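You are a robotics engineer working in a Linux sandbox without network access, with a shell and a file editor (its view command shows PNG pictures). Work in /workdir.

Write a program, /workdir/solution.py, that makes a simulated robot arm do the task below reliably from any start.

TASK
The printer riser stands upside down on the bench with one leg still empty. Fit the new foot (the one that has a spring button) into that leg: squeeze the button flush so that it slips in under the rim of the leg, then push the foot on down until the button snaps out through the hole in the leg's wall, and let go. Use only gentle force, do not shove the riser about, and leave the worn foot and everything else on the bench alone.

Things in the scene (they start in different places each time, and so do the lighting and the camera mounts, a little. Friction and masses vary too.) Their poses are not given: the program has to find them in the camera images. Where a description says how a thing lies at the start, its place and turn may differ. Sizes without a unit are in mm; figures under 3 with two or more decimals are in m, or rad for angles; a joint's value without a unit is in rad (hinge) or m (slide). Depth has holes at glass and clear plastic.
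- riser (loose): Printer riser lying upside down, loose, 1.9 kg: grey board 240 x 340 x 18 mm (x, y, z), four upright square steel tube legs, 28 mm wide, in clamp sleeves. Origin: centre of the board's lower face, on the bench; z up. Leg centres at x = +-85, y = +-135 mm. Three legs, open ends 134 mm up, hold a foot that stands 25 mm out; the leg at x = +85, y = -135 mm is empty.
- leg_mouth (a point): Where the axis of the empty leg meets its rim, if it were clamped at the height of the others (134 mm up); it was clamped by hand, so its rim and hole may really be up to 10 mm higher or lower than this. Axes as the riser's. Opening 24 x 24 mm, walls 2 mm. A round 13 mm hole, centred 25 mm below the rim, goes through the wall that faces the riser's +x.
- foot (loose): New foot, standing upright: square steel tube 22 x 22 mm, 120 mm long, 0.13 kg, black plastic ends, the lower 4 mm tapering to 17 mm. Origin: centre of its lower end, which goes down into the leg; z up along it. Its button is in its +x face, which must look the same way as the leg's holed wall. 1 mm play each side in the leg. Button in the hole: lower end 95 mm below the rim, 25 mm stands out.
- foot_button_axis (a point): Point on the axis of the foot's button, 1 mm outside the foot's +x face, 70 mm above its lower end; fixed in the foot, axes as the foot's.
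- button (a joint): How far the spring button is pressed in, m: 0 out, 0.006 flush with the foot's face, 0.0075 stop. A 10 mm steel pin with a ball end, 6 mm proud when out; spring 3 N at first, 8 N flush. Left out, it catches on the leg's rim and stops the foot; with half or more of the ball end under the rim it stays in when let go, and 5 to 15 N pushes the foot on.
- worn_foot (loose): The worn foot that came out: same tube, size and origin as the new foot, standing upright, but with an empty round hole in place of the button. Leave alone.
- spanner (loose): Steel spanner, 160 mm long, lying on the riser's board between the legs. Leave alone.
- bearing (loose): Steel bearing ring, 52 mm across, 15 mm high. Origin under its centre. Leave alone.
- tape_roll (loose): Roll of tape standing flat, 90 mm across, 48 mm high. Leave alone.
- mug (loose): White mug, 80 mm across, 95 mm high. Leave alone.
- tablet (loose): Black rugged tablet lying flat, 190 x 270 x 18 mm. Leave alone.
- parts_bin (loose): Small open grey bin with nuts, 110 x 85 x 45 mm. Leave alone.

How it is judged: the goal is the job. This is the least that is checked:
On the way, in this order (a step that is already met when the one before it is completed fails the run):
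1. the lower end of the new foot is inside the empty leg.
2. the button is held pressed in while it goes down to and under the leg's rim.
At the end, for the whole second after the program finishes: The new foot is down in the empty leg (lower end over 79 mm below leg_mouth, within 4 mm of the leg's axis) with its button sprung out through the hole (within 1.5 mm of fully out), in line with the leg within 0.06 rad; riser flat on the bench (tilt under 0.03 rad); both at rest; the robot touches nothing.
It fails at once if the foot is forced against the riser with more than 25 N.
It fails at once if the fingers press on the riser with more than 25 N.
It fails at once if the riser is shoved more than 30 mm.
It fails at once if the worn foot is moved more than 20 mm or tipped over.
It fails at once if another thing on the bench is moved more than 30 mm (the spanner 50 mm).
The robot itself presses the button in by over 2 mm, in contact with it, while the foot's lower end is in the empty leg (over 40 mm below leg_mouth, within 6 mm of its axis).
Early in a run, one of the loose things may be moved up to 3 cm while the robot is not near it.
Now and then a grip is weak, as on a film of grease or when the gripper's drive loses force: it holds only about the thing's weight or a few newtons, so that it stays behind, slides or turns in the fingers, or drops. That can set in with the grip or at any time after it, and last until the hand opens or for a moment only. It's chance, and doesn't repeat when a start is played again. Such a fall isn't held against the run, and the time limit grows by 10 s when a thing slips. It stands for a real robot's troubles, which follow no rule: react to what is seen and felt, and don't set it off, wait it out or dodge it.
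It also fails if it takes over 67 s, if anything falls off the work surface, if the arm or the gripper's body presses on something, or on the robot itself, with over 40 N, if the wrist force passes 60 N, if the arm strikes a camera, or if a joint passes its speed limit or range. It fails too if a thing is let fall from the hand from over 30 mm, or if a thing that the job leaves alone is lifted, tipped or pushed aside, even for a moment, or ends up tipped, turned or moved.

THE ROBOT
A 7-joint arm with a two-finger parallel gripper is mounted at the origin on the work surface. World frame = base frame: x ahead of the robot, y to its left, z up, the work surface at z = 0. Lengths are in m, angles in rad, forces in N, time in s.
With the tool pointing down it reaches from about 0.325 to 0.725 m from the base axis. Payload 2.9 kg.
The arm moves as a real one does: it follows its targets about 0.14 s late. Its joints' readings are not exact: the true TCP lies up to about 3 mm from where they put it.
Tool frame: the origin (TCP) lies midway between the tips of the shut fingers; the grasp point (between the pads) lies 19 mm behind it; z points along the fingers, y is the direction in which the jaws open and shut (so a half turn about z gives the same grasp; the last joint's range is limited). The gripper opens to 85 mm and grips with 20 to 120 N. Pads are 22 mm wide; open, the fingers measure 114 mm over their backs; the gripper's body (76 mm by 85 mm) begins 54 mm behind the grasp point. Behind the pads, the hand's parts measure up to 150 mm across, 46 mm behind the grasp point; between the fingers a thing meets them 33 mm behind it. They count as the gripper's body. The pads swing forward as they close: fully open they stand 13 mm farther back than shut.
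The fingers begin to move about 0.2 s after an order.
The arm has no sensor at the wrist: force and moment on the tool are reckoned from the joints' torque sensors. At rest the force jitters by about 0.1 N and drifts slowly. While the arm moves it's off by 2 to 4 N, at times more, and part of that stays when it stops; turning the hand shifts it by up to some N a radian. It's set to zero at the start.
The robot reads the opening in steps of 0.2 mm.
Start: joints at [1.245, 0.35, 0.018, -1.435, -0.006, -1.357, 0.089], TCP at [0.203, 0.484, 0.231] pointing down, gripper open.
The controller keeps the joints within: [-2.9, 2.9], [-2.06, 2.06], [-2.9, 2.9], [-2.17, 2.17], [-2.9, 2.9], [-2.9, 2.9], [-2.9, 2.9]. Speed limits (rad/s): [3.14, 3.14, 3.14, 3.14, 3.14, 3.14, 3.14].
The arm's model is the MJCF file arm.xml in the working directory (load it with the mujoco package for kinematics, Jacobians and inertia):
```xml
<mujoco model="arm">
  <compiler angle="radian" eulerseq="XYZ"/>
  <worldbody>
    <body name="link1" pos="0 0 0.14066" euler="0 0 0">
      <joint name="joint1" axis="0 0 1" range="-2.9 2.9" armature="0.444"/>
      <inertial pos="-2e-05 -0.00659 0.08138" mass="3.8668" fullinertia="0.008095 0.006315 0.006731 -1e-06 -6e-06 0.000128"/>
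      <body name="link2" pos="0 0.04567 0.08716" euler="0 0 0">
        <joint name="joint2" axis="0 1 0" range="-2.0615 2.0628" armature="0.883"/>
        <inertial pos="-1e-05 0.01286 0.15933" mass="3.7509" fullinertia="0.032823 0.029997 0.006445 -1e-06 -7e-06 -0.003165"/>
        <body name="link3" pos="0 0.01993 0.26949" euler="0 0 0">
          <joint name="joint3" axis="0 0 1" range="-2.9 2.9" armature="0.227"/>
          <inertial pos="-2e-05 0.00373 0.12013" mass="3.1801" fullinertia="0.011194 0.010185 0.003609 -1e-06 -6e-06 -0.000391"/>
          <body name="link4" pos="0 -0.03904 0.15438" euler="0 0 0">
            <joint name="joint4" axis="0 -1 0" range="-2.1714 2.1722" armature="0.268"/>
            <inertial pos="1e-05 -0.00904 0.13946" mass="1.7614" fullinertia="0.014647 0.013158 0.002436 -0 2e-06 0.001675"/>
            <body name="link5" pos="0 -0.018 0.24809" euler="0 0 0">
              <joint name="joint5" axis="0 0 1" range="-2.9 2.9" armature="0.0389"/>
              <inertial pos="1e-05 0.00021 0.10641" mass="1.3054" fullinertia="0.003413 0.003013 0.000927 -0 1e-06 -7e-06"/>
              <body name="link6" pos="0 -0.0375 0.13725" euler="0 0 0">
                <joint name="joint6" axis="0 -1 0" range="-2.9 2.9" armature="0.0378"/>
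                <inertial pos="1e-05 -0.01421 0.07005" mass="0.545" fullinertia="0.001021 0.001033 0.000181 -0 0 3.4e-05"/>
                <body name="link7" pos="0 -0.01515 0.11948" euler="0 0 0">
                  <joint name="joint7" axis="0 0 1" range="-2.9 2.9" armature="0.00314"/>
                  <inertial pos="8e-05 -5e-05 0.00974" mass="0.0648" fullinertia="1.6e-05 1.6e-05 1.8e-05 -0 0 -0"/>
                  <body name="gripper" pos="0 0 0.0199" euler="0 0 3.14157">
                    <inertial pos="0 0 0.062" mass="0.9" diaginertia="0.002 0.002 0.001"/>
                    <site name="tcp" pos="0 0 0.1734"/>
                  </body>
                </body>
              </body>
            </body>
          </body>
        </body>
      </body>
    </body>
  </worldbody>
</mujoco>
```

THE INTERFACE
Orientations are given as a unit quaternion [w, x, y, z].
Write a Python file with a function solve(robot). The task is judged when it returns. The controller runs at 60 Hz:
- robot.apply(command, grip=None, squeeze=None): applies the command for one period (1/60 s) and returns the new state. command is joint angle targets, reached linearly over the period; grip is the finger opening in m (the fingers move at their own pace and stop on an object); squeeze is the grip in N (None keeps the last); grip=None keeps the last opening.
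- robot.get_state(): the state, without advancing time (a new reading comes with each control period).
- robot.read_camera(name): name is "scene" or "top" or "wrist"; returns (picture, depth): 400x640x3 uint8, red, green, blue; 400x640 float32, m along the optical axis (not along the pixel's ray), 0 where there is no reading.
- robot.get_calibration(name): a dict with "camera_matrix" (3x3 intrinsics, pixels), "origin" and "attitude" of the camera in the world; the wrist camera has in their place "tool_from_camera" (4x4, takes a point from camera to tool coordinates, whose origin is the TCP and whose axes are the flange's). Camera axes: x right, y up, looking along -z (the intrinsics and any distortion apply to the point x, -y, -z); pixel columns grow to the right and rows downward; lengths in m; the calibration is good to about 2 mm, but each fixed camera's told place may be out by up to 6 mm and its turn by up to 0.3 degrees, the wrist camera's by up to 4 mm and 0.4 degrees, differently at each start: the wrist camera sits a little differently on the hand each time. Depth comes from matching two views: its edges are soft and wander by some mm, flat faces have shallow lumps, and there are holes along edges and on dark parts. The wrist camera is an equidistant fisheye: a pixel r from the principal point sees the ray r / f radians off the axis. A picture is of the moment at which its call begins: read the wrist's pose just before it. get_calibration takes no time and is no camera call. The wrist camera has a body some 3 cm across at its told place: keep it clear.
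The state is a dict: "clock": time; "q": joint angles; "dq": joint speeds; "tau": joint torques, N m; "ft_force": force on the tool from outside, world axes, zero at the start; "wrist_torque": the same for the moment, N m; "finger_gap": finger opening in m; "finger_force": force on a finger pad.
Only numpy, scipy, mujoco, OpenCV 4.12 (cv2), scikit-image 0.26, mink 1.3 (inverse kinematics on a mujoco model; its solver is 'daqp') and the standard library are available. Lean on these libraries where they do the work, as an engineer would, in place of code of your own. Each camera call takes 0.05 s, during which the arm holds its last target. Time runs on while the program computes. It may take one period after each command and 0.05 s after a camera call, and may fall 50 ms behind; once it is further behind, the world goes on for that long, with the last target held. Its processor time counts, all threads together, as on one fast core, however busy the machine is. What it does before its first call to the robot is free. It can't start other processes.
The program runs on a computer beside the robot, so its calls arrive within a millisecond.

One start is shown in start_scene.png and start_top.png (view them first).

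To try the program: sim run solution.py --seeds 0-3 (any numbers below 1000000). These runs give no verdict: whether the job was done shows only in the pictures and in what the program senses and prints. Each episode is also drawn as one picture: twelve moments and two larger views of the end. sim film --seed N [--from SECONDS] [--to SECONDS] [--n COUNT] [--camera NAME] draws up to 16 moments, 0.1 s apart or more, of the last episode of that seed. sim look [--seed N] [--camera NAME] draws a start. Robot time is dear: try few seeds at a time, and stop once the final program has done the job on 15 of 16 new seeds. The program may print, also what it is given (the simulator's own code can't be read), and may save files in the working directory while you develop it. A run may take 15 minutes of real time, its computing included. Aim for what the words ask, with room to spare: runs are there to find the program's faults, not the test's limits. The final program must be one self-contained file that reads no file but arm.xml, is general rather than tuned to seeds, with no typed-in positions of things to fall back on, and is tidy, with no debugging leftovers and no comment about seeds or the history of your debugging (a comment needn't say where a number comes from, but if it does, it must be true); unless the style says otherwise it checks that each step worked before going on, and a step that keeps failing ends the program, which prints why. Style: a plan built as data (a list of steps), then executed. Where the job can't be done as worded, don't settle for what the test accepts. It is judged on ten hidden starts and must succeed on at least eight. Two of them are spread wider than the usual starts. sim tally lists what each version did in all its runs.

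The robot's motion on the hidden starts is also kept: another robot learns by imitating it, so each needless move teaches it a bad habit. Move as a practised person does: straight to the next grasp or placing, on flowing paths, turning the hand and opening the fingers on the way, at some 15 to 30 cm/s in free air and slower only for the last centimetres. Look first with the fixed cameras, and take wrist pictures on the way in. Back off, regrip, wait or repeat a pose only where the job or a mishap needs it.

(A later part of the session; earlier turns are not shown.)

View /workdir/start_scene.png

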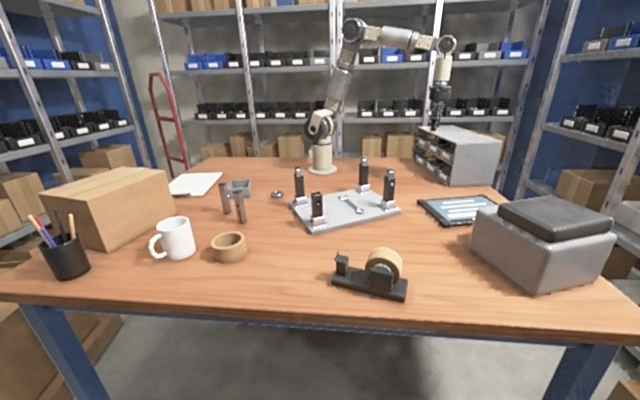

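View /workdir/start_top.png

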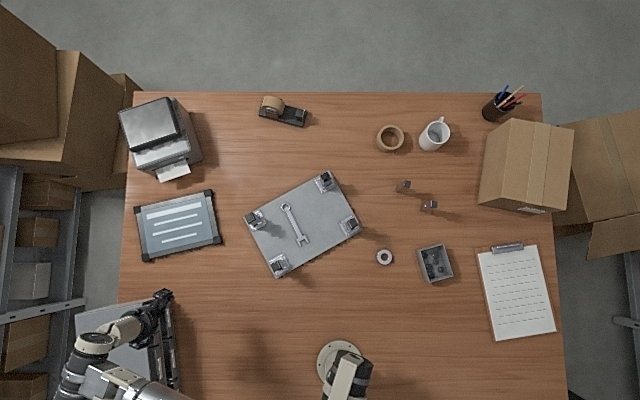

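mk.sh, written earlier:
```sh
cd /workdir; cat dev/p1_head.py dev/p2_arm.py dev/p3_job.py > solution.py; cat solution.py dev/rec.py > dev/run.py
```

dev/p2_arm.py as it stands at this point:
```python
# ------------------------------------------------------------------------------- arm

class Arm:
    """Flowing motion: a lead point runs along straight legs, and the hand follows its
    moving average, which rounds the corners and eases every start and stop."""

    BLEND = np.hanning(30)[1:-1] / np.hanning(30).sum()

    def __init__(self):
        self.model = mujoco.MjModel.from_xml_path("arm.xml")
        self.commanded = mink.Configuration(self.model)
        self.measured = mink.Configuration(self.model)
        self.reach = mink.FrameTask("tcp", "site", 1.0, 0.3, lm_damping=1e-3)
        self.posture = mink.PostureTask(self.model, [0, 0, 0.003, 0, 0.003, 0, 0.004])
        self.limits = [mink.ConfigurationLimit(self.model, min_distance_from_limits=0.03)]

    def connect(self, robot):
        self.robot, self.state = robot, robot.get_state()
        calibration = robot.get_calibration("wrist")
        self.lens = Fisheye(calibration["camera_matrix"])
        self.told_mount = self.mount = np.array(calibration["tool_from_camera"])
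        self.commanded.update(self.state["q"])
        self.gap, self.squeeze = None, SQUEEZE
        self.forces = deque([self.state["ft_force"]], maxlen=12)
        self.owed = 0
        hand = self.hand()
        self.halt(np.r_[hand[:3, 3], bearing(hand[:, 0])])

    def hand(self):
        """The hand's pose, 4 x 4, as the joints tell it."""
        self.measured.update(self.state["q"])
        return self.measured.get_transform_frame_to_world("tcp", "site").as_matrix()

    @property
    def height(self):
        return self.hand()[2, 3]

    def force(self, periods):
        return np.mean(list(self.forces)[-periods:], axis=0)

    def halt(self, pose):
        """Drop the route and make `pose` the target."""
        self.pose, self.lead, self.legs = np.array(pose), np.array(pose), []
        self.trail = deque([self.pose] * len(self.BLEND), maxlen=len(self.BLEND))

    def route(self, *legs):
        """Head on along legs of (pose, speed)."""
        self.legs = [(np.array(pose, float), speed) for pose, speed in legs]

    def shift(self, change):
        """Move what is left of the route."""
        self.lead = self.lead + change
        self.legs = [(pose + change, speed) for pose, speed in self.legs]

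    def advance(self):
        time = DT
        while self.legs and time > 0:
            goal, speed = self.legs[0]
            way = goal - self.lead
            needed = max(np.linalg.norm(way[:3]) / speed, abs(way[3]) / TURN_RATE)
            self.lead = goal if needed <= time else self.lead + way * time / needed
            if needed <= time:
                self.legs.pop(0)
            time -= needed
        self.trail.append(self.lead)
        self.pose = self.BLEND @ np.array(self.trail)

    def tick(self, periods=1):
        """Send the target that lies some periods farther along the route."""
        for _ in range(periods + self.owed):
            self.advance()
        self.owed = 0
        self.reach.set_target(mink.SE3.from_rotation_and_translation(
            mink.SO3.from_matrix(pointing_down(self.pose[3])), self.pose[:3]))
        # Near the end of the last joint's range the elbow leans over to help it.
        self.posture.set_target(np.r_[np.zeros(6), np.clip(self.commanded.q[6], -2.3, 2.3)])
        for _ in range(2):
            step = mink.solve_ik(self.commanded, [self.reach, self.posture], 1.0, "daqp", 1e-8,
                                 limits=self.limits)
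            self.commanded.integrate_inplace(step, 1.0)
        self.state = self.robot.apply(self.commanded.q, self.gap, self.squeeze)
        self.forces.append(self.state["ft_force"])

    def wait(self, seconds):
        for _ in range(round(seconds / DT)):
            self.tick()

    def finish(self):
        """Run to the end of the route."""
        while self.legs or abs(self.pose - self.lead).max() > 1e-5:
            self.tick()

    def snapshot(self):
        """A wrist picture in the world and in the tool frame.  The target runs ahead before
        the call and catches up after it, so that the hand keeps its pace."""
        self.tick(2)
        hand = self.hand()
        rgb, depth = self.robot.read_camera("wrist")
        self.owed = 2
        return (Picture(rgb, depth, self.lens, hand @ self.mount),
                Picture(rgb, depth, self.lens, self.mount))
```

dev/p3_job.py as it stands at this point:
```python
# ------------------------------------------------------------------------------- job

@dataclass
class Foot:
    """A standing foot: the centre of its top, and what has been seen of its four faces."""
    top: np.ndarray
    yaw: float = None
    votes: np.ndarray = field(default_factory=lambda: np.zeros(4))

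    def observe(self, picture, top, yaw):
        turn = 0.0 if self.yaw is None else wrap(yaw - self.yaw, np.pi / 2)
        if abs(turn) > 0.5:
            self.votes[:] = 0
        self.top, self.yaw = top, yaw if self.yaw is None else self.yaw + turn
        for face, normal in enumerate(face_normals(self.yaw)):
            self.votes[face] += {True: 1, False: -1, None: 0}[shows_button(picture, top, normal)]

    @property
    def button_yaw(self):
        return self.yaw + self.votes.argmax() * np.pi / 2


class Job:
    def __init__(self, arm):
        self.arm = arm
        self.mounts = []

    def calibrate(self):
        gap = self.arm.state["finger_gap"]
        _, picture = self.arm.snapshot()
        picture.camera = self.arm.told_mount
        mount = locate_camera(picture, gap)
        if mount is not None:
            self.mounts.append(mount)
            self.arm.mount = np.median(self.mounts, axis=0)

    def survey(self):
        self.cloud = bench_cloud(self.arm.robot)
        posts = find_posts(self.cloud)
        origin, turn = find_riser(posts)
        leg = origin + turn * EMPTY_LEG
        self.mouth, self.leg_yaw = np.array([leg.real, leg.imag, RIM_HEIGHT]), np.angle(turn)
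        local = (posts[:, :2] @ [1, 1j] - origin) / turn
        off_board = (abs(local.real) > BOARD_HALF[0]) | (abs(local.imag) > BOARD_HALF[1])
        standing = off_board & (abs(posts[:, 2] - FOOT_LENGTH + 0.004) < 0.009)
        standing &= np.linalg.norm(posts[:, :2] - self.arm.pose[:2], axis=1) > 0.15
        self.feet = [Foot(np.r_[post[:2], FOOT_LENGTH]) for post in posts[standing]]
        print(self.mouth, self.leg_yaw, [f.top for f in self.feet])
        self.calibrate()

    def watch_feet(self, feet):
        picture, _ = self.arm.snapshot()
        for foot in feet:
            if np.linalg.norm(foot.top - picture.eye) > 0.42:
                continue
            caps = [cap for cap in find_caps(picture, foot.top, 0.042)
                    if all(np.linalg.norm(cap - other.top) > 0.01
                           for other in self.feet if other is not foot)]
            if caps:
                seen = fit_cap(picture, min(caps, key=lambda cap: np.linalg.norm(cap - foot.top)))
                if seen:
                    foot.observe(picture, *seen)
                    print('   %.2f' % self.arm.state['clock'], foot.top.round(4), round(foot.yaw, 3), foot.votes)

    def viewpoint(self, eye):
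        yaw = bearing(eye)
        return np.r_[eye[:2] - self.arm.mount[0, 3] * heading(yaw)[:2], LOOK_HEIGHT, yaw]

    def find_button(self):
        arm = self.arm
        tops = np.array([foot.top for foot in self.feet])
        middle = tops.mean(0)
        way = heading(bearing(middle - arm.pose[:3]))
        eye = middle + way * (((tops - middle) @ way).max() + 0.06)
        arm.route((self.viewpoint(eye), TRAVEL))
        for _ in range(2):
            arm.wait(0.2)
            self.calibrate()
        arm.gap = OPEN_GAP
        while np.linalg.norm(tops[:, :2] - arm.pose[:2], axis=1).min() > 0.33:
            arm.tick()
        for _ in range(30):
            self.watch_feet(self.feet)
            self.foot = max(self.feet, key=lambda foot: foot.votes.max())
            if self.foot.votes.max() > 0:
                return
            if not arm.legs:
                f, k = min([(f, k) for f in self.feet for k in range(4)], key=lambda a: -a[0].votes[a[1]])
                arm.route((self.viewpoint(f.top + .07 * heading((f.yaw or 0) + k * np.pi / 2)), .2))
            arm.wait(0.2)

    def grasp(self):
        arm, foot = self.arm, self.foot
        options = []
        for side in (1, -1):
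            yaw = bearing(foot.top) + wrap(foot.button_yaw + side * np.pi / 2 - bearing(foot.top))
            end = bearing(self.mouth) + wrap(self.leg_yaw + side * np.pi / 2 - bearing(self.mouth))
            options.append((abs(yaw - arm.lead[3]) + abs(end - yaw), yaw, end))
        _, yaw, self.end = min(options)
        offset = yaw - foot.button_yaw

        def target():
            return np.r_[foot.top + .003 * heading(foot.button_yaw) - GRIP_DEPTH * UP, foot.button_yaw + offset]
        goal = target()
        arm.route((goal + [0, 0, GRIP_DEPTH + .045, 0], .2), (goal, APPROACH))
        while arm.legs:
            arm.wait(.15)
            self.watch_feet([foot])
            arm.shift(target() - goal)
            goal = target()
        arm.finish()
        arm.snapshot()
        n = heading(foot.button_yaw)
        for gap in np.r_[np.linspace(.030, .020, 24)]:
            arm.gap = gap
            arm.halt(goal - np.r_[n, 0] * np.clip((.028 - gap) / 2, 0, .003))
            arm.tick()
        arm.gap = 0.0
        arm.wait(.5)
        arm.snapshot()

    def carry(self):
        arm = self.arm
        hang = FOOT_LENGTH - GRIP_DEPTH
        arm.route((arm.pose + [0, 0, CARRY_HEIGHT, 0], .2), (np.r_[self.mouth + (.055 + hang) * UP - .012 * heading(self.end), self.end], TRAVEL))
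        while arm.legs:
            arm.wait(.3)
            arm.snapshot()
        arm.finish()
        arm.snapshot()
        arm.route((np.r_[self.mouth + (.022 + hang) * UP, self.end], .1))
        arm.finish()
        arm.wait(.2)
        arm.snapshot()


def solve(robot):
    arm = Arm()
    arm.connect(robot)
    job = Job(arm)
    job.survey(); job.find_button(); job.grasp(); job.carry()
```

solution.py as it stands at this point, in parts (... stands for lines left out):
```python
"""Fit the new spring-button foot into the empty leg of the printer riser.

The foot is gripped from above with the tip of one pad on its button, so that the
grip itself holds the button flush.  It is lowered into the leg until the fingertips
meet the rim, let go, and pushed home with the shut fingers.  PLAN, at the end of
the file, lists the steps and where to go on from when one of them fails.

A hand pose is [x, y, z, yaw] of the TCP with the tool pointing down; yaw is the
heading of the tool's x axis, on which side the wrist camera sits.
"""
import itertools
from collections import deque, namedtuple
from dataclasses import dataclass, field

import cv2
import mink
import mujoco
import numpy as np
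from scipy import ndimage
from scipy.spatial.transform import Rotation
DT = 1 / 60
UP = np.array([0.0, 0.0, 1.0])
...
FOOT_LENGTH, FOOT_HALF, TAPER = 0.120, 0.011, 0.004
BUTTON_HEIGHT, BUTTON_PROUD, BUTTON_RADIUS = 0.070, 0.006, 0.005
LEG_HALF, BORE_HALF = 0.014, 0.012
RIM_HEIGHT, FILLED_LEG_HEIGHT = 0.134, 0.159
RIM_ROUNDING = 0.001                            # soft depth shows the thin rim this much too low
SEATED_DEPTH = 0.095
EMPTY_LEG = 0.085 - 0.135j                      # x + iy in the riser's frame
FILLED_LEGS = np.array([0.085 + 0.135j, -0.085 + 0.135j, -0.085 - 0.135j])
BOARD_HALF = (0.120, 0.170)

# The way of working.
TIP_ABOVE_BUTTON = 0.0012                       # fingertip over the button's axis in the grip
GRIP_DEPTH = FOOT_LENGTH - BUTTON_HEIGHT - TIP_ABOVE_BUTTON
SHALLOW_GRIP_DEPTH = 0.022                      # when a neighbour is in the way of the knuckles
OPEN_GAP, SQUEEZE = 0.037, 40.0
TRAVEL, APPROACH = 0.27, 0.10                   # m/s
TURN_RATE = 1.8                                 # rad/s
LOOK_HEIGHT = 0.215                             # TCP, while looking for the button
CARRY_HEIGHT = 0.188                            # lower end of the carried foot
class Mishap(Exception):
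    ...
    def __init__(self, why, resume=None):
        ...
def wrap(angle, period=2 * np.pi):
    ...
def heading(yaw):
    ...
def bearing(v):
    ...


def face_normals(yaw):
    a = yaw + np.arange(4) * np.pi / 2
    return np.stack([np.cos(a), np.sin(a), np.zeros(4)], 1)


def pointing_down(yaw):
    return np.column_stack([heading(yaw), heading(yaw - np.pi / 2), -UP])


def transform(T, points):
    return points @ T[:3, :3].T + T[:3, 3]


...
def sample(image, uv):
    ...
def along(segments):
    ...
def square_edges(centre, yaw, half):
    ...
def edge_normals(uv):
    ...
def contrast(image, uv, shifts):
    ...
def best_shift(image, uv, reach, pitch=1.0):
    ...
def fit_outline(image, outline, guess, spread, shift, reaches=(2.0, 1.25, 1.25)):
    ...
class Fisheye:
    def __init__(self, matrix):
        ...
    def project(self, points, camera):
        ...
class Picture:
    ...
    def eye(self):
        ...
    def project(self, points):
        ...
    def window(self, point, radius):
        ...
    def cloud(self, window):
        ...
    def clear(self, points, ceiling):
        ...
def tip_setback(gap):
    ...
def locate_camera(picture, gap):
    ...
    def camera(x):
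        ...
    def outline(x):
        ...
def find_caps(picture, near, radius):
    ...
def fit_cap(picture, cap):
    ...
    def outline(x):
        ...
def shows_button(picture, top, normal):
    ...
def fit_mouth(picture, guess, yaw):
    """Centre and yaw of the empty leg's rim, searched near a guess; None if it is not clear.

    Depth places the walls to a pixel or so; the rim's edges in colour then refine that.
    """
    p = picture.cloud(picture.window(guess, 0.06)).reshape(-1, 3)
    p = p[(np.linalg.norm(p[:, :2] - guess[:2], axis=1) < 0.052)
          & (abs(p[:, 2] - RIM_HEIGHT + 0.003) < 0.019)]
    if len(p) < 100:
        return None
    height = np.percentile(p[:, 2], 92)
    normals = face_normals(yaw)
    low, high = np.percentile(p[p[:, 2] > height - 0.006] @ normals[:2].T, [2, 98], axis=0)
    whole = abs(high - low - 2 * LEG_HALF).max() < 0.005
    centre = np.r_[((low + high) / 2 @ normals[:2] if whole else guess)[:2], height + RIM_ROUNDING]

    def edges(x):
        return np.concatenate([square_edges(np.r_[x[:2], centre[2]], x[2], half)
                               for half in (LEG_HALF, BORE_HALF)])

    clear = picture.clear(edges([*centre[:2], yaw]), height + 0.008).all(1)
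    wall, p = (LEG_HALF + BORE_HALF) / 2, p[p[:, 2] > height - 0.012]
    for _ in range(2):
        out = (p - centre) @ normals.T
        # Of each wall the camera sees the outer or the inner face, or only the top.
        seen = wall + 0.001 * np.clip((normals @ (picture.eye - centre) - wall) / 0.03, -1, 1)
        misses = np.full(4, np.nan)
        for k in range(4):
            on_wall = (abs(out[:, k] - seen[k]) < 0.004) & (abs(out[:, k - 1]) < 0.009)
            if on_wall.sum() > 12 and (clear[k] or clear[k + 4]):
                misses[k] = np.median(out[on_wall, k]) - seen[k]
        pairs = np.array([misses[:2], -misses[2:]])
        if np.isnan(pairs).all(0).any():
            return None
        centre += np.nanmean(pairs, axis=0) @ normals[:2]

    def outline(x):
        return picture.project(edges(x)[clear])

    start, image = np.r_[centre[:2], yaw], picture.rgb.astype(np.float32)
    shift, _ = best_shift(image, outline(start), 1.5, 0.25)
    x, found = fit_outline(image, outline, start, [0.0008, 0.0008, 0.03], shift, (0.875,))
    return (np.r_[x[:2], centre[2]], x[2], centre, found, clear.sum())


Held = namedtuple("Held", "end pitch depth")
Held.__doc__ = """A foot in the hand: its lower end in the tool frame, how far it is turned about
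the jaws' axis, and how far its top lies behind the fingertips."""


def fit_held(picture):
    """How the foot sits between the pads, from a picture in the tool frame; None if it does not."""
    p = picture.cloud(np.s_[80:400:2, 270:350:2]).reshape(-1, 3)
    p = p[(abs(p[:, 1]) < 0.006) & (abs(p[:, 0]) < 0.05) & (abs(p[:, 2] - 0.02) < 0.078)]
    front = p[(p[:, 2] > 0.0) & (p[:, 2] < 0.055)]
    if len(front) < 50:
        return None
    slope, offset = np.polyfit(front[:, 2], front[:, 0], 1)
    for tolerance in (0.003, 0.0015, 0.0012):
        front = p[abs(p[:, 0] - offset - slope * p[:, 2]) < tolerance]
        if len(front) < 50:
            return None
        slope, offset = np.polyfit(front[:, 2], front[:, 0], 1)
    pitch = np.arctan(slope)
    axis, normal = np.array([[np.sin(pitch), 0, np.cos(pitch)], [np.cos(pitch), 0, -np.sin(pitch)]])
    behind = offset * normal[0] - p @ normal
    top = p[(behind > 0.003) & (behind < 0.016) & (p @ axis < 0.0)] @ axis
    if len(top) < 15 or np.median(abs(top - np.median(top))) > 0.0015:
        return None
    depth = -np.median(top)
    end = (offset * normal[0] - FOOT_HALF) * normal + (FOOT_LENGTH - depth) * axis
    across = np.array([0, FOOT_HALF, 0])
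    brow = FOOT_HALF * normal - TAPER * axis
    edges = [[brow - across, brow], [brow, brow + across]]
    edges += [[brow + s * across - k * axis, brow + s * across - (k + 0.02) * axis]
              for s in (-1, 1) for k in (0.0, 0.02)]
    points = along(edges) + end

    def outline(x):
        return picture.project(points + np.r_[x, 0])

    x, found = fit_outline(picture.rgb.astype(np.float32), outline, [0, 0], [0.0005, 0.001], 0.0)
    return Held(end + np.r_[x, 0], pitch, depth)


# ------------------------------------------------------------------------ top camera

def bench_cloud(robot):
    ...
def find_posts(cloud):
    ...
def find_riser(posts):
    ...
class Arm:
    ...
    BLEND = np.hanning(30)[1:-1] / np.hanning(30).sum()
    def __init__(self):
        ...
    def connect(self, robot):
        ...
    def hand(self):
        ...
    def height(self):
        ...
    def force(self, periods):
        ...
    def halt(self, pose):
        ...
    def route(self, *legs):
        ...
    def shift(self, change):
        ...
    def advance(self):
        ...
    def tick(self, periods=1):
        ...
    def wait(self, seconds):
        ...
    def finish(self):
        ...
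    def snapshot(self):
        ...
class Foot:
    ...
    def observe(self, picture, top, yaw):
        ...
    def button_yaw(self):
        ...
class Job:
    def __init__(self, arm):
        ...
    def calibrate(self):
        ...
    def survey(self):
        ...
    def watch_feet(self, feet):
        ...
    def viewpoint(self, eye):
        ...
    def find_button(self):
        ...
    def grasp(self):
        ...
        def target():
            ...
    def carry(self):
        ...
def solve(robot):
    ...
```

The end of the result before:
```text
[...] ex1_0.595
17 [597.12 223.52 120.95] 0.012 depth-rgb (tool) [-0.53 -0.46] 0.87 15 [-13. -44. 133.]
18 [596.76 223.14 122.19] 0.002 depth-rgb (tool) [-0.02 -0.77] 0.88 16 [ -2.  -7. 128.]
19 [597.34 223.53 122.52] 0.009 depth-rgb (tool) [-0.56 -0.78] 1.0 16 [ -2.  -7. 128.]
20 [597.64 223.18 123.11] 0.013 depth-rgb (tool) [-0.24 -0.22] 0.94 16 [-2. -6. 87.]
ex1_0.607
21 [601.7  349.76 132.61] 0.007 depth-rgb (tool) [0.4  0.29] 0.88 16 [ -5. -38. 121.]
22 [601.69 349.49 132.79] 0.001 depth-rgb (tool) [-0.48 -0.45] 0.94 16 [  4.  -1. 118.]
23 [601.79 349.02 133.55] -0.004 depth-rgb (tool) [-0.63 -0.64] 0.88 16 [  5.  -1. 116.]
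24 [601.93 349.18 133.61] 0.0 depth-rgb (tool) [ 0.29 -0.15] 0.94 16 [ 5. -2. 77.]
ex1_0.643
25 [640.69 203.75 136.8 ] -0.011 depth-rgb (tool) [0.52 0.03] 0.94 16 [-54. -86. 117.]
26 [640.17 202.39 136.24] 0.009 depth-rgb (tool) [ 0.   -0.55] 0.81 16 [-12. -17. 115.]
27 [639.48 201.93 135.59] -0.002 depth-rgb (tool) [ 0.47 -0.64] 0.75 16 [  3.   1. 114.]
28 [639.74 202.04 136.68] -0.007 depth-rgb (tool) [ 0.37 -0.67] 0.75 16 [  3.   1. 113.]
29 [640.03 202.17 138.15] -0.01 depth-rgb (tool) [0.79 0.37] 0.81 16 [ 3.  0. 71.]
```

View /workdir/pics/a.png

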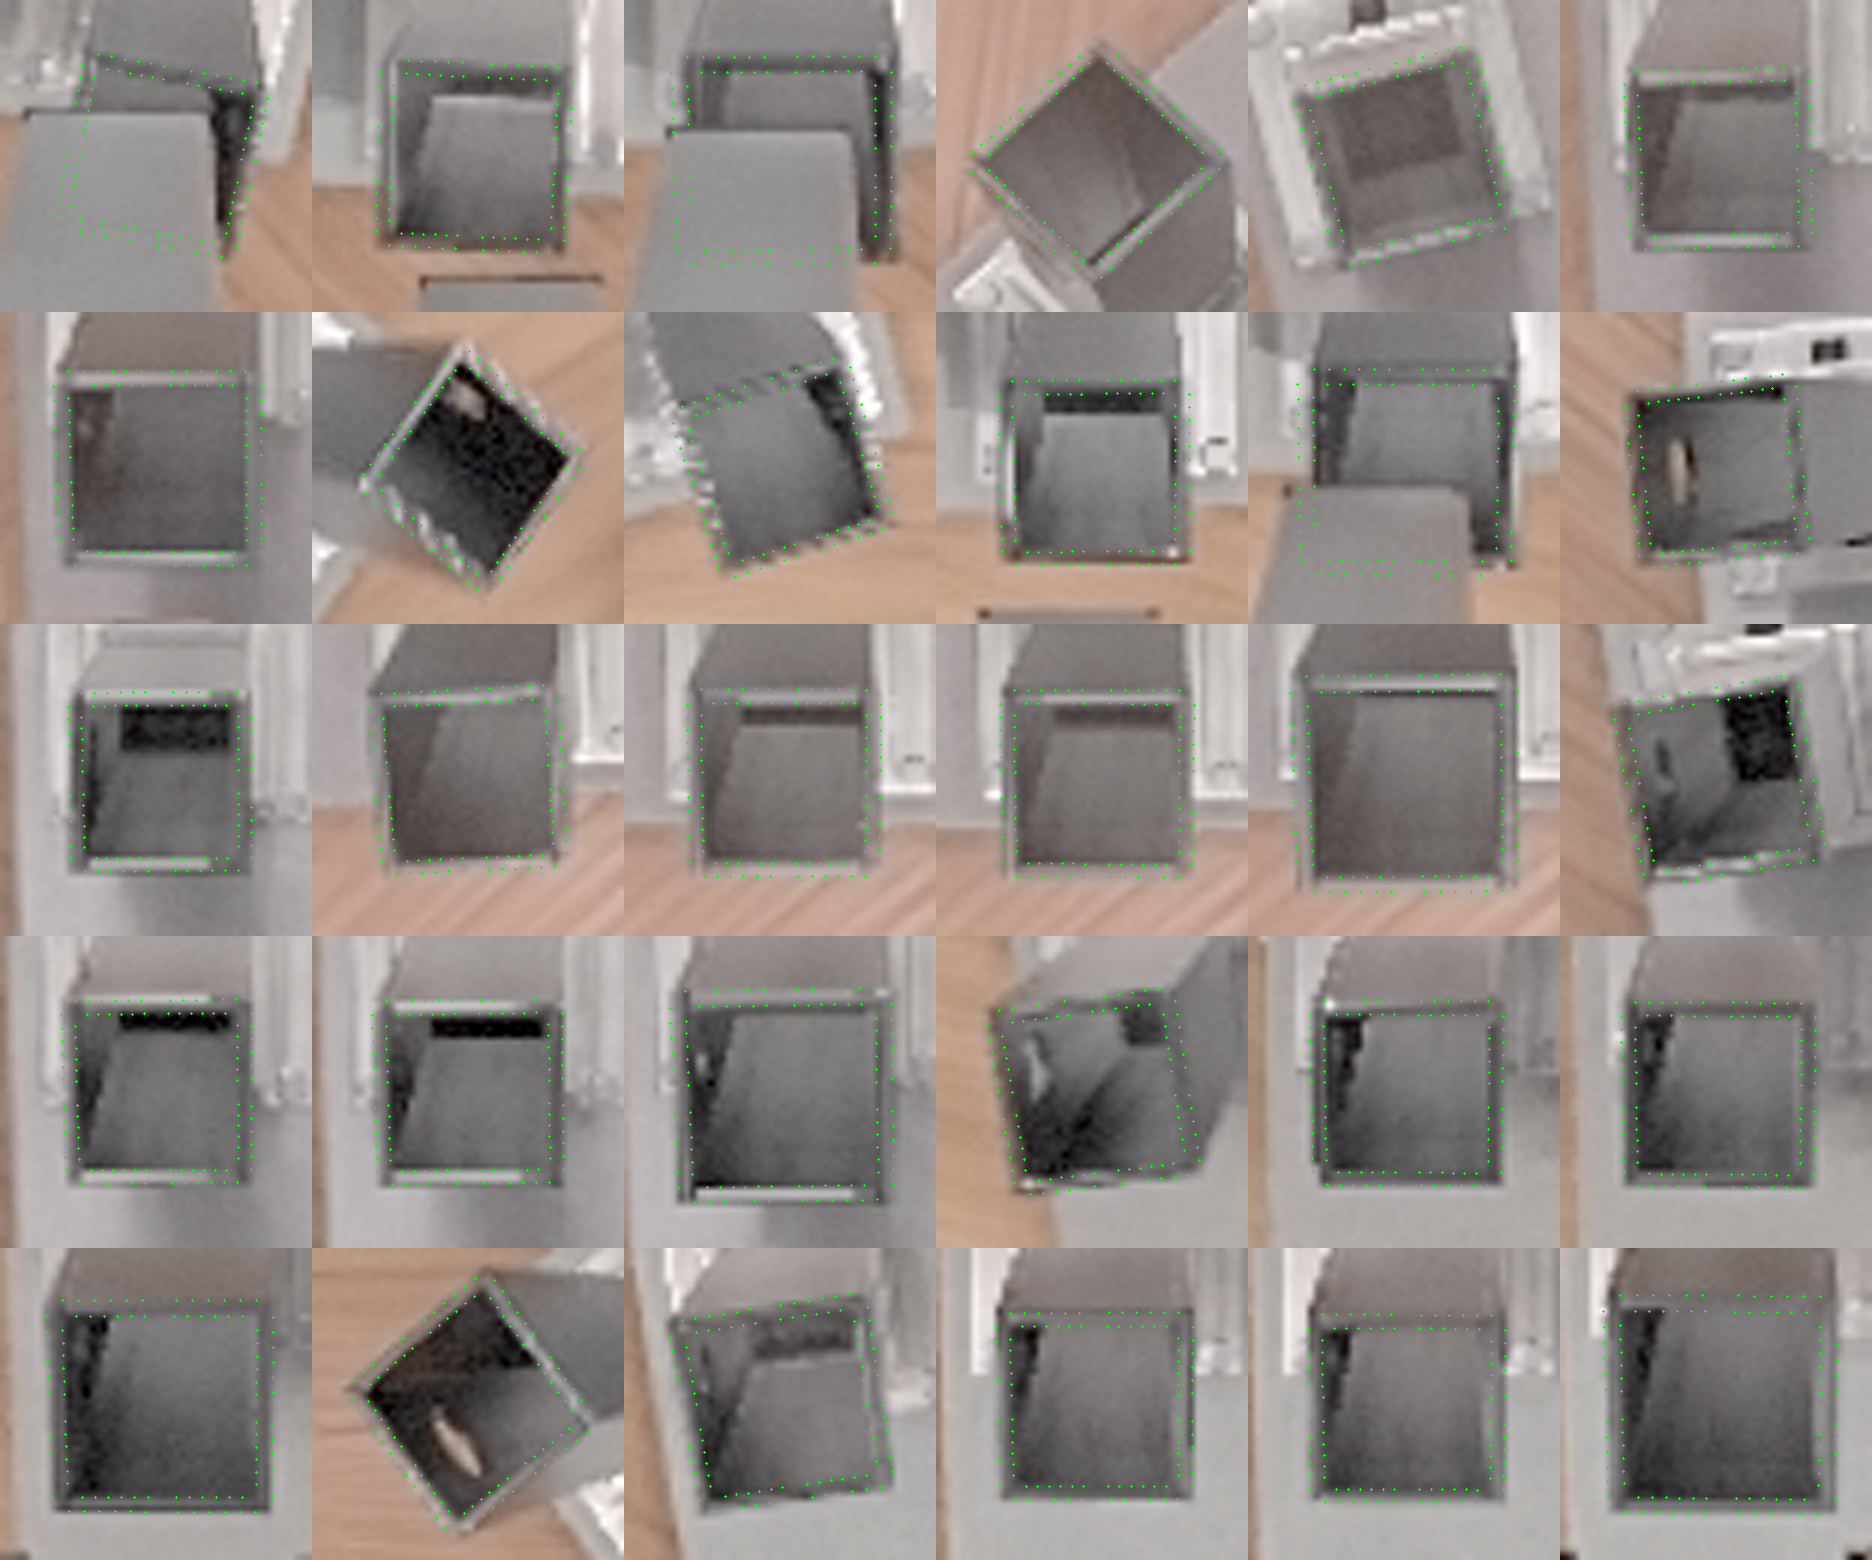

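```bash
cd /workdir/dev; python - <<'E'
s=open('p1_head.py').read()
a=s.index('    whole = abs(high'); b=s.index('Held = namedtuple')
new='''    centre = np.r_[((low + high) / 2 @ normals[:2])[:2], height + RIM_ROUNDING]
    if (abs(high - low - 2 * LEG_HALF).max() > 0.005
            or not picture.clear(square_edges(centre, yaw, BORE_HALF), height + 0.008).all()):
        return None
    wall, p = (LEG_HALF + BORE_HALF) / 2, p[p[:, 2] > height - 0.012]
    for _ in range(2):
        out = (p - centre) @ normals.T
        # Of each wall the camera sees the outer or the inner face, or only the top.
        out -= wall + 0.001 * np.clip((normals @ (picture.eye - centre) - wall) / 0.03, -1, 1)
        on_wall = (abs(out) < 0.004) & (abs(np.roll(out, 1, 1) + wall) < 0.009)
        if on_wall.sum(0).min() < 5:
            return None
        centre += np.nanmedian(np.where(on_wall, out, np.nan), axis=0) @ normals / 2

    def outline(x):
        return picture.project(np.concatenate(
            [square_edges(np.r_[x[:2], centre[2]], x[2], half) for half in (LEG_HALF, BORE_HALF)]))

    start, image = np.r_[centre[:2], yaw], picture.rgb.astype(np.float32)
    shift, _ = best_shift(image, outline(start), 1.5, 0.25)
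    x, found = fit_outline(image, outline, start, [0.0008, 0.0008, 0.03], shift, (0.875,))
    return (np.r_[x[:2], centre[2]], x[2]) if found > 0.6 else None


'''
s=s[:a]+new+s[b:]
s=s.replace('''def pointing_down(yaw):
    return np.column_stack([heading(yaw), heading(yaw - np.pi / 2), -UP])
''','''def attitude(yaw, pitch):
    c, s, ahead = np.cos(pitch), np.sin(pitch), heading(yaw)
    return np.column_stack([c * ahead + s * UP, heading(yaw - np.pi / 2), s * ahead - c * UP])


def raised(pose, height):
    return pose + np.array([0, 0, height, 0, 0])
''')
s=s.replace('''A hand pose is [x, y, z, yaw] of the TCP with the tool pointing down; yaw is the
heading of the tool's x axis, on which side the wrist camera sits.''','''A hand pose is [x, y, z, yaw, pitch] of the TCP.  Yaw is the heading of the tool's x
axis, on which side the wrist camera sits; pitch swings the fingers from straight
down towards that heading.''')
s=s.replace("TIP_ABOVE_BUTTON = 0.0012 ","TIP_ABOVE_BUTTON = 0.0016 ")
s=s.replace("    x, found = fit_outline(picture.rgb.astype(np.float32), outline, [0, 0], [0.0005, 0.001], 0.0)","    x, _ = fit_outline(picture.rgb.astype(np.float32), outline, [0, 0], [0.0003, 0.0008], 0.0)")
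open('p1_head.py','w').write(s)
s=open('p2_arm.py').read()
s=s.replace("bearing(hand[:, 0])])","bearing(hand[:, 0]), 0.0])")
s=s.replace("abs(way[3]) / TURN_RATE","np.linalg.norm(way[3:]) / TURN_RATE")
s=s.replace("mink.SO3.from_matrix(pointing_down(self.pose[3])), self.pose[:3]))","mink.SO3.from_matrix(attitude(*self.pose[3:])), self.pose[:3] + self.give))")
s=s.replace('''        self.pose, self.lead, self.legs = np.array(pose), np.array(pose), []
''','''        self.pose, self.lead, self.legs = np.array(pose), np.array(pose), []
        self.give = np.zeros(3)
''')
s=s.replace('''    def route(self''','''    def stop(self):
        """Stop at once, at the height that the hand has really reached."""
        self.halt(np.r_[(self.pose[:3] + self.give)[:2], self.height, self.pose[3:]])

    @property
    def moving(self):
        return bool(self.legs) or abs(self.pose - self.lead).max() > 1e-4

    def route(self''')
s=s.replace("while self.legs or abs(self.pose - self.lead).max() > 1e-5:","while self.moving:")
s=s.replace('''    def snapshot(self):''','''    def feel(self, rest, limit, comply=False):
        """Run to the end of the route, unless the upward force grows by `limit` over `rest`;
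        returns whether it did.  If asked to comply, the hand yields to sideways force."""
        while self.moving or abs(self.height - self.pose[2]) > 0.0005:
            self.tick()
            if self.force(2)[2] - rest[2] > limit:
                self.stop()
                return True
            if comply:
                push = (self.force(4) - rest) * [1, 1, 0]
                excess = max(np.linalg.norm(push) - 3.0, 0.0)
                self.give += 0.0004 * excess * push / (np.linalg.norm(push) + 1e-9) * DT
                self.give = self.give.clip(-0.003, 0.003)
        return False

    def snapshot(self):''')
open('p2_arm.py','w').write(s)
E
cat > p3_job.py <<'E'
# ------------------------------------------------------------------------------- job

@dataclass
class Foot:
    """A standing foot: the centre of its top, and what has been seen of its four faces."""
    top: np.ndarray
    yaw: float = None
    votes: np.ndarray = field(default_factory=lambda: np.zeros(4))

    def observe(self, picture, top, yaw):
        turn = 0.0 if self.yaw is None else wrap(yaw - self.yaw, np.pi / 2)
        if abs(turn) > 0.5:
            self.votes[:] = 0
        self.top, self.yaw = top, yaw if self.yaw is None else self.yaw + turn
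        for face, normal in enumerate(face_normals(self.yaw)):
            self.votes[face] += {True: 1, False: -1, None: 0}[shows_button(picture, top, normal)]

    @property
    def button_yaw(self):
        return self.yaw + self.votes.argmax() * np.pi / 2


def log(job, *a):
    print('   %.2f' % job.arm.state['clock'], *a)


class Job:
    def __init__(self, arm):
        self.arm = arm
        self.mounts = []

    def calibrate(self):
        gap = self.arm.state["finger_gap"]
        _, picture = self.arm.snapshot()
        picture.camera = self.arm.told_mount
        mount = locate_camera(picture, gap)
        if mount is not None:
            self.mounts.append(mount)
            self.arm.mount = np.median(self.mounts, axis=0)

    def survey(self):
        self.cloud = bench_cloud(self.arm.robot)
        posts = find_posts(self.cloud)
        origin, turn = find_riser(posts)
        leg = origin + turn * EMPTY_LEG
        self.mouth, self.leg_yaw = np.array([leg.real, leg.imag, RIM_HEIGHT]), np.angle(turn)
        local = (posts[:, :2] @ [1, 1j] - origin) / turn
        off_board = (abs(local.real) > BOARD_HALF[0]) | (abs(local.imag) > BOARD_HALF[1])
        standing = off_board & (abs(posts[:, 2] - FOOT_LENGTH + 0.004) < 0.009)
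        standing &= np.linalg.norm(posts[:, :2] - self.arm.pose[:2], axis=1) > 0.15
        self.feet = [Foot(np.r_[post[:2], FOOT_LENGTH]) for post in posts[standing]]
        log(self, self.mouth, self.leg_yaw, [f.top for f in self.feet])
        self.calibrate()

    def watch_feet(self, feet):
        picture, _ = self.arm.snapshot()
        for foot in feet:
            if np.linalg.norm(foot.top - picture.eye) > 0.42:
                continue
            caps = [cap for cap in find_caps(picture, foot.top, 0.042)
                    if all(np.linalg.norm(cap - other.top) > 0.01
                           for other in self.feet if other is not foot)]
            if caps:
                seen = fit_cap(picture, min(caps, key=lambda cap: np.linalg.norm(cap - foot.top)))
                if seen:
                    foot.observe(picture, *seen)

    def viewpoint(self, eye):
        yaw = bearing(eye)
        return np.r_[eye[:2] - self.arm.mount[0, 3] * heading(yaw)[:2], LOOK_HEIGHT, yaw, 0]

    def find_button(self):
        arm = self.arm
        tops = np.array([foot.top for foot in self.feet])
        middle = tops.mean(0)
        way = heading(bearing(middle - arm.pose[:3]))
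        eye = middle + way * (((tops - middle) @ way).max() + 0.06)
        arm.route((self.viewpoint(eye), TRAVEL))
        for _ in range(2):
            arm.wait(0.2)
            self.calibrate()
        arm.gap = OPEN_GAP
        while np.linalg.norm(tops[:, :2] - arm.pose[:2], axis=1).min() > 0.33:
            arm.tick()
        for _ in range(30):
            self.watch_feet(self.feet)
            self.foot = max(self.feet, key=lambda foot: foot.votes.max())
            if self.foot.votes.max() > 0:
                log(self, 'found', [(f.top, f.yaw, f.votes) for f in self.feet])
                return
            if not arm.moving:
                f, k = min([(f, k) for f in self.feet for k in range(4)], key=lambda a: -a[0].votes[a[1]])
                log(self, 'another view', [(f.top, f.yaw, f.votes) for f in self.feet])
                arm.route((self.viewpoint(f.top + .07 * heading((f.yaw or 0) + k * np.pi / 2)), .2))
            arm.wait(0.2)

    def grasp(self):
        arm, foot = self.arm, self.foot
        options = []
        for side in (1, -1):
            yaw = bearing(foot.top) + wrap(foot.button_yaw + side * np.pi / 2 - bearing(foot.top))
            end = bearing(self.mouth) + wrap(self.leg_yaw + side * np.pi / 2 - bearing(self.mouth))
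            options.append((abs(yaw - arm.lead[3]) + abs(end - yaw), yaw, end))
        _, yaw, self.end = min(options)
        offset = yaw - foot.button_yaw

        def target():
            return np.r_[foot.top + .0015 * heading(foot.button_yaw) - GRIP_DEPTH * UP, foot.button_yaw + offset, 0]
        goal = target()
        arm.route((raised(goal, GRIP_DEPTH + .045), .2), (goal, APPROACH))
        while arm.lead[2] > foot.top[2] - 0.015:
            self.watch_feet([foot])
            arm.shift(target() - goal)
            goal = target()
            arm.wait(.15)
        arm.finish()
        arm.gap = 0.0
        while arm.state["finger_force"] < 30 and arm.state["finger_gap"] > .015:
            arm.tick()
            if arm.state['clock'] > 20: break
        log(self, 'gripped', arm.state['finger_gap'], arm.hand()[:3, 3] - goal[:3])

    def over_leg(self, height, back=0.0):
        yaw = self.end + wrap(self.leg_yaw - self.end, np.pi / 2)
        end = self.mouth + height * UP - back * heading(yaw)
        return np.r_[end - attitude(yaw, 0) @ self.held.end, yaw, 0]

    def carry(self):
        arm = self.arm
        self.held = Held(np.array([0, 0, FOOT_LENGTH - GRIP_DEPTH]), 0, GRIP_DEPTH)
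        helds, mouths = [], []
        goal = self.over_leg(.055, .014)
        way = np.r_[heading(bearing(goal - arm.pose)), 0, 0]
        arm.route((raised(arm.pose, .135), .2), (raised(arm.pose, CARRY_HEIGHT) + .05 * way, TRAVEL), (goal - .04 * way, TRAVEL), (goal, .12),
                  (self.over_leg(.028), .06), (self.over_leg(.004), .05))
        while len(arm.legs) > 1:
            arm.wait(.25 if len(arm.legs) > 3 else .08)
            world, tool = arm.snapshot()
            held = fit_held(tool)
            if held is None or arm.state['finger_force'] < 30 or abs(held.depth - self.held.depth) > .001:
                log(self, 'SLIP?', held, arm.state['finger_force'], arm.state['finger_gap'], arm.hand()[:3, 3])
            if held is None:
                if arm.state['finger_gap'] < .015:
                    arm.route()
                    arm.wait(1.5); arm.snapshot(); arm.robot.read_camera('top')
                    raise Mishap('lost')
                continue
            before = self.over_leg(0)
            helds.append(held)
            self.held = Held(np.median([h.end for h in helds[-5:]], axis=0), held.pitch, held.depth)
            far = np.linalg.norm(arm.hand()[:2, 3] - self.mouth[:2])
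            seen = fit_mouth(world, self.mouth, self.leg_yaw) if far < .2 else None
            if seen:
                mouths.append((np.r_[seen[0], seen[1]], 1 / (far + .02) ** 2))
                mean = np.average([m for m, _ in mouths], axis=0, weights=[w for _, w in mouths])
                self.mouth, self.leg_yaw = mean[:3], mean[3]
                log(self, 'mouth', round(far, 3), seen[0], round(seen[1], 3), held.end)
            arm.shift(self.over_leg(0) - before)
        log(self, self.held)

    def insert(self):
        arm = self.arm
        while arm.legs:
            arm.tick()
        rest = arm.force(12)
        hang = self.held.end[2]
        arm.route((self.over_leg(-.006), .014), (self.over_leg(-hang + .006), .05), (self.over_leg(-hang - .005), .006))
        hit = arm.feel(rest, 6, True)
        log(self, 'touch', hit, 'rim touch - seen', arm.height - self.mouth[2], 'rest', rest)
        self.rim = arm.height

    def push(self):
        arm = self.arm
        arm.gap = OPEN_GAP
        while arm.state['finger_gap'] < .026:
            arm.tick()
        start = arm.pose
        top = self.held.depth
        arm.route((raised(start, top + .008), .15))
        arm.wait(.35)
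        world, _ = arm.snapshot()
        log(self, 'caps', [c - np.r_[self.mouth[:2], self.rim] for c in find_caps(world, np.r_[self.mouth[:2], self.rim + top], .01)])
        while arm.height < self.rim + top - .006:
            arm.tick()
        arm.gap = 0
        while arm.state['finger_gap'] > .012:
            arm.tick()
        rest = arm.force(6)
        arm.route((raised(start, .029), .025), (raised(start, .021), .006))
        hit = arm.feel(rest, 16)
        log(self, 'pushed', hit, arm.height - self.rim)
        arm.wait(.2)
        arm.route((raised(start, .075), .15))
        arm.gap = OPEN_GAP
        arm.finish()
        world, _ = arm.snapshot()
        log(self, 'caps', [c - np.r_[self.mouth[:2], self.rim] for c in find_caps(world, np.r_[self.mouth[:2], self.rim + .025], .01)])


def solve(robot):
    arm = Arm()
    arm.connect(robot)
    job = Job(arm)
    try:
        job.survey(); job.find_button(); job.grasp(); job.carry(); job.insert(); job.push()
    except Mishap as e:
        print(e)
E
sh mk.sh; cd ..; sim run dev/run.py --seeds 0-3
```

```text
seed 0: stopped at 67.00 s: out of time (67.0 s)
  peaks (forces smoothed over 0.04 s; joint_speed as a share of its limit): {'wrist_N': 8.58, 'joint_speed': 0.7}
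  printed:
       0.00 [0.6427 0.2031 0.134 ] 2.2690428562545915 [array([ 0.5909, -0.3215,  0.12  ]), array([ 0.4403, -0.1014,  0.12  ])]
       2.78 found [(array([ 0.586 , -0.3211,  0.1166]), np.float64(0.8875215657679145), array([-2., -2.,  0.,  0.])), (array([ 0.4379, -0.1041,  0.1191]), np.float64(0.6000129203378954), array([-4., -4.,  0.,  1.]))]
       4.98 gripped 0.021581999999999997 [0.0002 0.0001 0.0005]
       7.15 mouth 0.18 [0.642  0.2037 0.1383] 2.262 [-0.0021 -0.0013  0.0719]
       8.53 Held(end=array([-0.0026, -0.0008,  0.0721]), pitch=np.float64(-0.0029233981634916744), depth=np.float64(0.04780631279534796))
       12.10 touch True rim touch - seen 0.002053293433840031 rest [ -7.4822 -14.1053  -2.1739]
       12.72 caps [array([-0.0015, -0.0033,  0.0476])]
seed 1: stopped at 67.00 s: out of time (67.0 s)
  peaks (forces smoothed over 0.04 s; joint_speed as a share of its limit): {'wrist_N': 8.3, 'joint_speed': 0.45}
  printed:
       0.00 [0.4795 0.0917 0.134 ] -2.2665170579252156 [array([ 0.5266, -0.2111,  0.12  ]), array([ 0.5325, -0.2742,  0.12  ])]
       2.77 found [(array([ 0.5296, -0.2175,  0.1187]), np.float64(1.1991268149804775), array([-2., -2.,  0.,  0.])), (array([ 0.5583, -0.2892,  0.1183]), np.float64(0.43902677684868224), array([-2.,  1.,  0.,  0.]))]
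       5.12 gripped 0.021581999999999997 [ 0.0004 -0.0005  0.0008]
       7.28 mouth 0.119 [0.4857 0.0835 0.126 ] -2.276 [-0.0012  0.0006  0.0725]
       8.03 Held(end=array([-0.0012,  0.0009,  0.0725]), pitch=np.float64(4.2664495708375264e-05), depth=np.float64(0.04756202670103285))
       11.27 touch True rim touch - seen 0.003943012078167413 rest [ 2.1715  7.1247 -1.253 ]
       11.88 caps [array([-0.0016,  0.0017,  0.0463])]
seed 2: stopped at 67.00 s: out of time (67.0 s)
  peaks (forces smoothed over 0.04 s; joint_speed as a share of its limit): {'wrist_N': 8.28, 'joint_speed': 0.5}
  printed:
       0.00 [0.6058 0.349  0.134 ] 1.9528418149813496 [array([ 0.5253, -0.2916,  0.12  ]), array([ 0.4961, -0.2018,  0.12  ])]
       3.22 found [(array([ 0.5155, -0.2926,  0.1188]), np.float64(0.8551876790032092), array([-4., -4.,  0.,  0.])), (array([ 0.5061, -0.1955,  0.119 ]), np.float64(1.2225758774247695), array([-4., -3.,  1., -1.]))]
       5.48 gripped 0.021581999999999997 [0.0005 0.0002 0.0007]
       8.28 mouth 0.181 [0.6016 0.3508 0.1331] 1.964 [-0.0019 -0.0005  0.0724]
       8.60 mouth 0.112 [0.6016 0.351  0.1328] 1.961 [-0.0019 -0.0008  0.0723]
       8.75 mouth 0.078 [0.6017 0.3508 0.1323] 1.959 [-0.002  -0.0008  0.0724]
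       8.90 mouth 0.046 [0.6019 0.3501 0.1331] 1.962 [-0.0019 -0.0008  0.0724]
       9.50 Held(end=array([-0.0018, -0.0007,  0.0725]), pitch=np.float64(-0.0029737994921671387), depth=np.float64(0.04749713693901206))
       12.85 touch True rim touch - seen 0.002954076637806252 rest [-2.5697  2.1867 -2.1838]
       13.47 caps []
seed 3: stopped at 67.00 s: out of time (67.0 s)
  peaks (forces smoothed over 0.04 s; joint_speed as a share of its limit): {'wrist_N': 7.18, 'joint_speed': 0.28}
  printed:
       0.00 [0.596  0.2183 0.134 ] 2.2929382125952316 [array([ 0.608 , -0.2995,  0.12  ]), array([ 0.4764, -0.3663,  0.12  ])]
       2.43 found [(array([ 0.6323, -0.3063,  0.1148]), np.float64(0.40764912509355977), array([ 0.,  1., -1.,  0.])), (array([ 0.4764, -0.3663,  0.12  ]), None, array([0., 0., 0., 0.]))]
       5.53 gripped 0.021581999999999997 [ 0.0004 -0.0004  0.0008]
       8.48 mouth 0.041 [0.5972 0.224  0.1215] 2.289 [-0.0008  0.0005  0.0719]
       8.63 mouth 0.029 [0.5965 0.2235 0.1198] 2.286 [-0.0006  0.0006  0.072 ]
       8.93 Held(end=array([-0.0007,  0.0006,  0.0719]), pitch=np.float64(-0.0018216838445911968), depth=np.float64(0.048090023590073666))
       12.05 touch True rim touch - seen 0.005306256308506452 rest [-0.4098 -1.2841 -3.2272]
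       12.67 caps []
seed 0 drawn, picture: /workdir/pics/film_33_0.png
seed 1 drawn, picture: /workdir/pics/film_33_1.png
seed 2 drawn, picture: /workdir/pics/film_33_2.png
seed 3 drawn, picture: /workdir/pics/film_33_3.png
4 run
```

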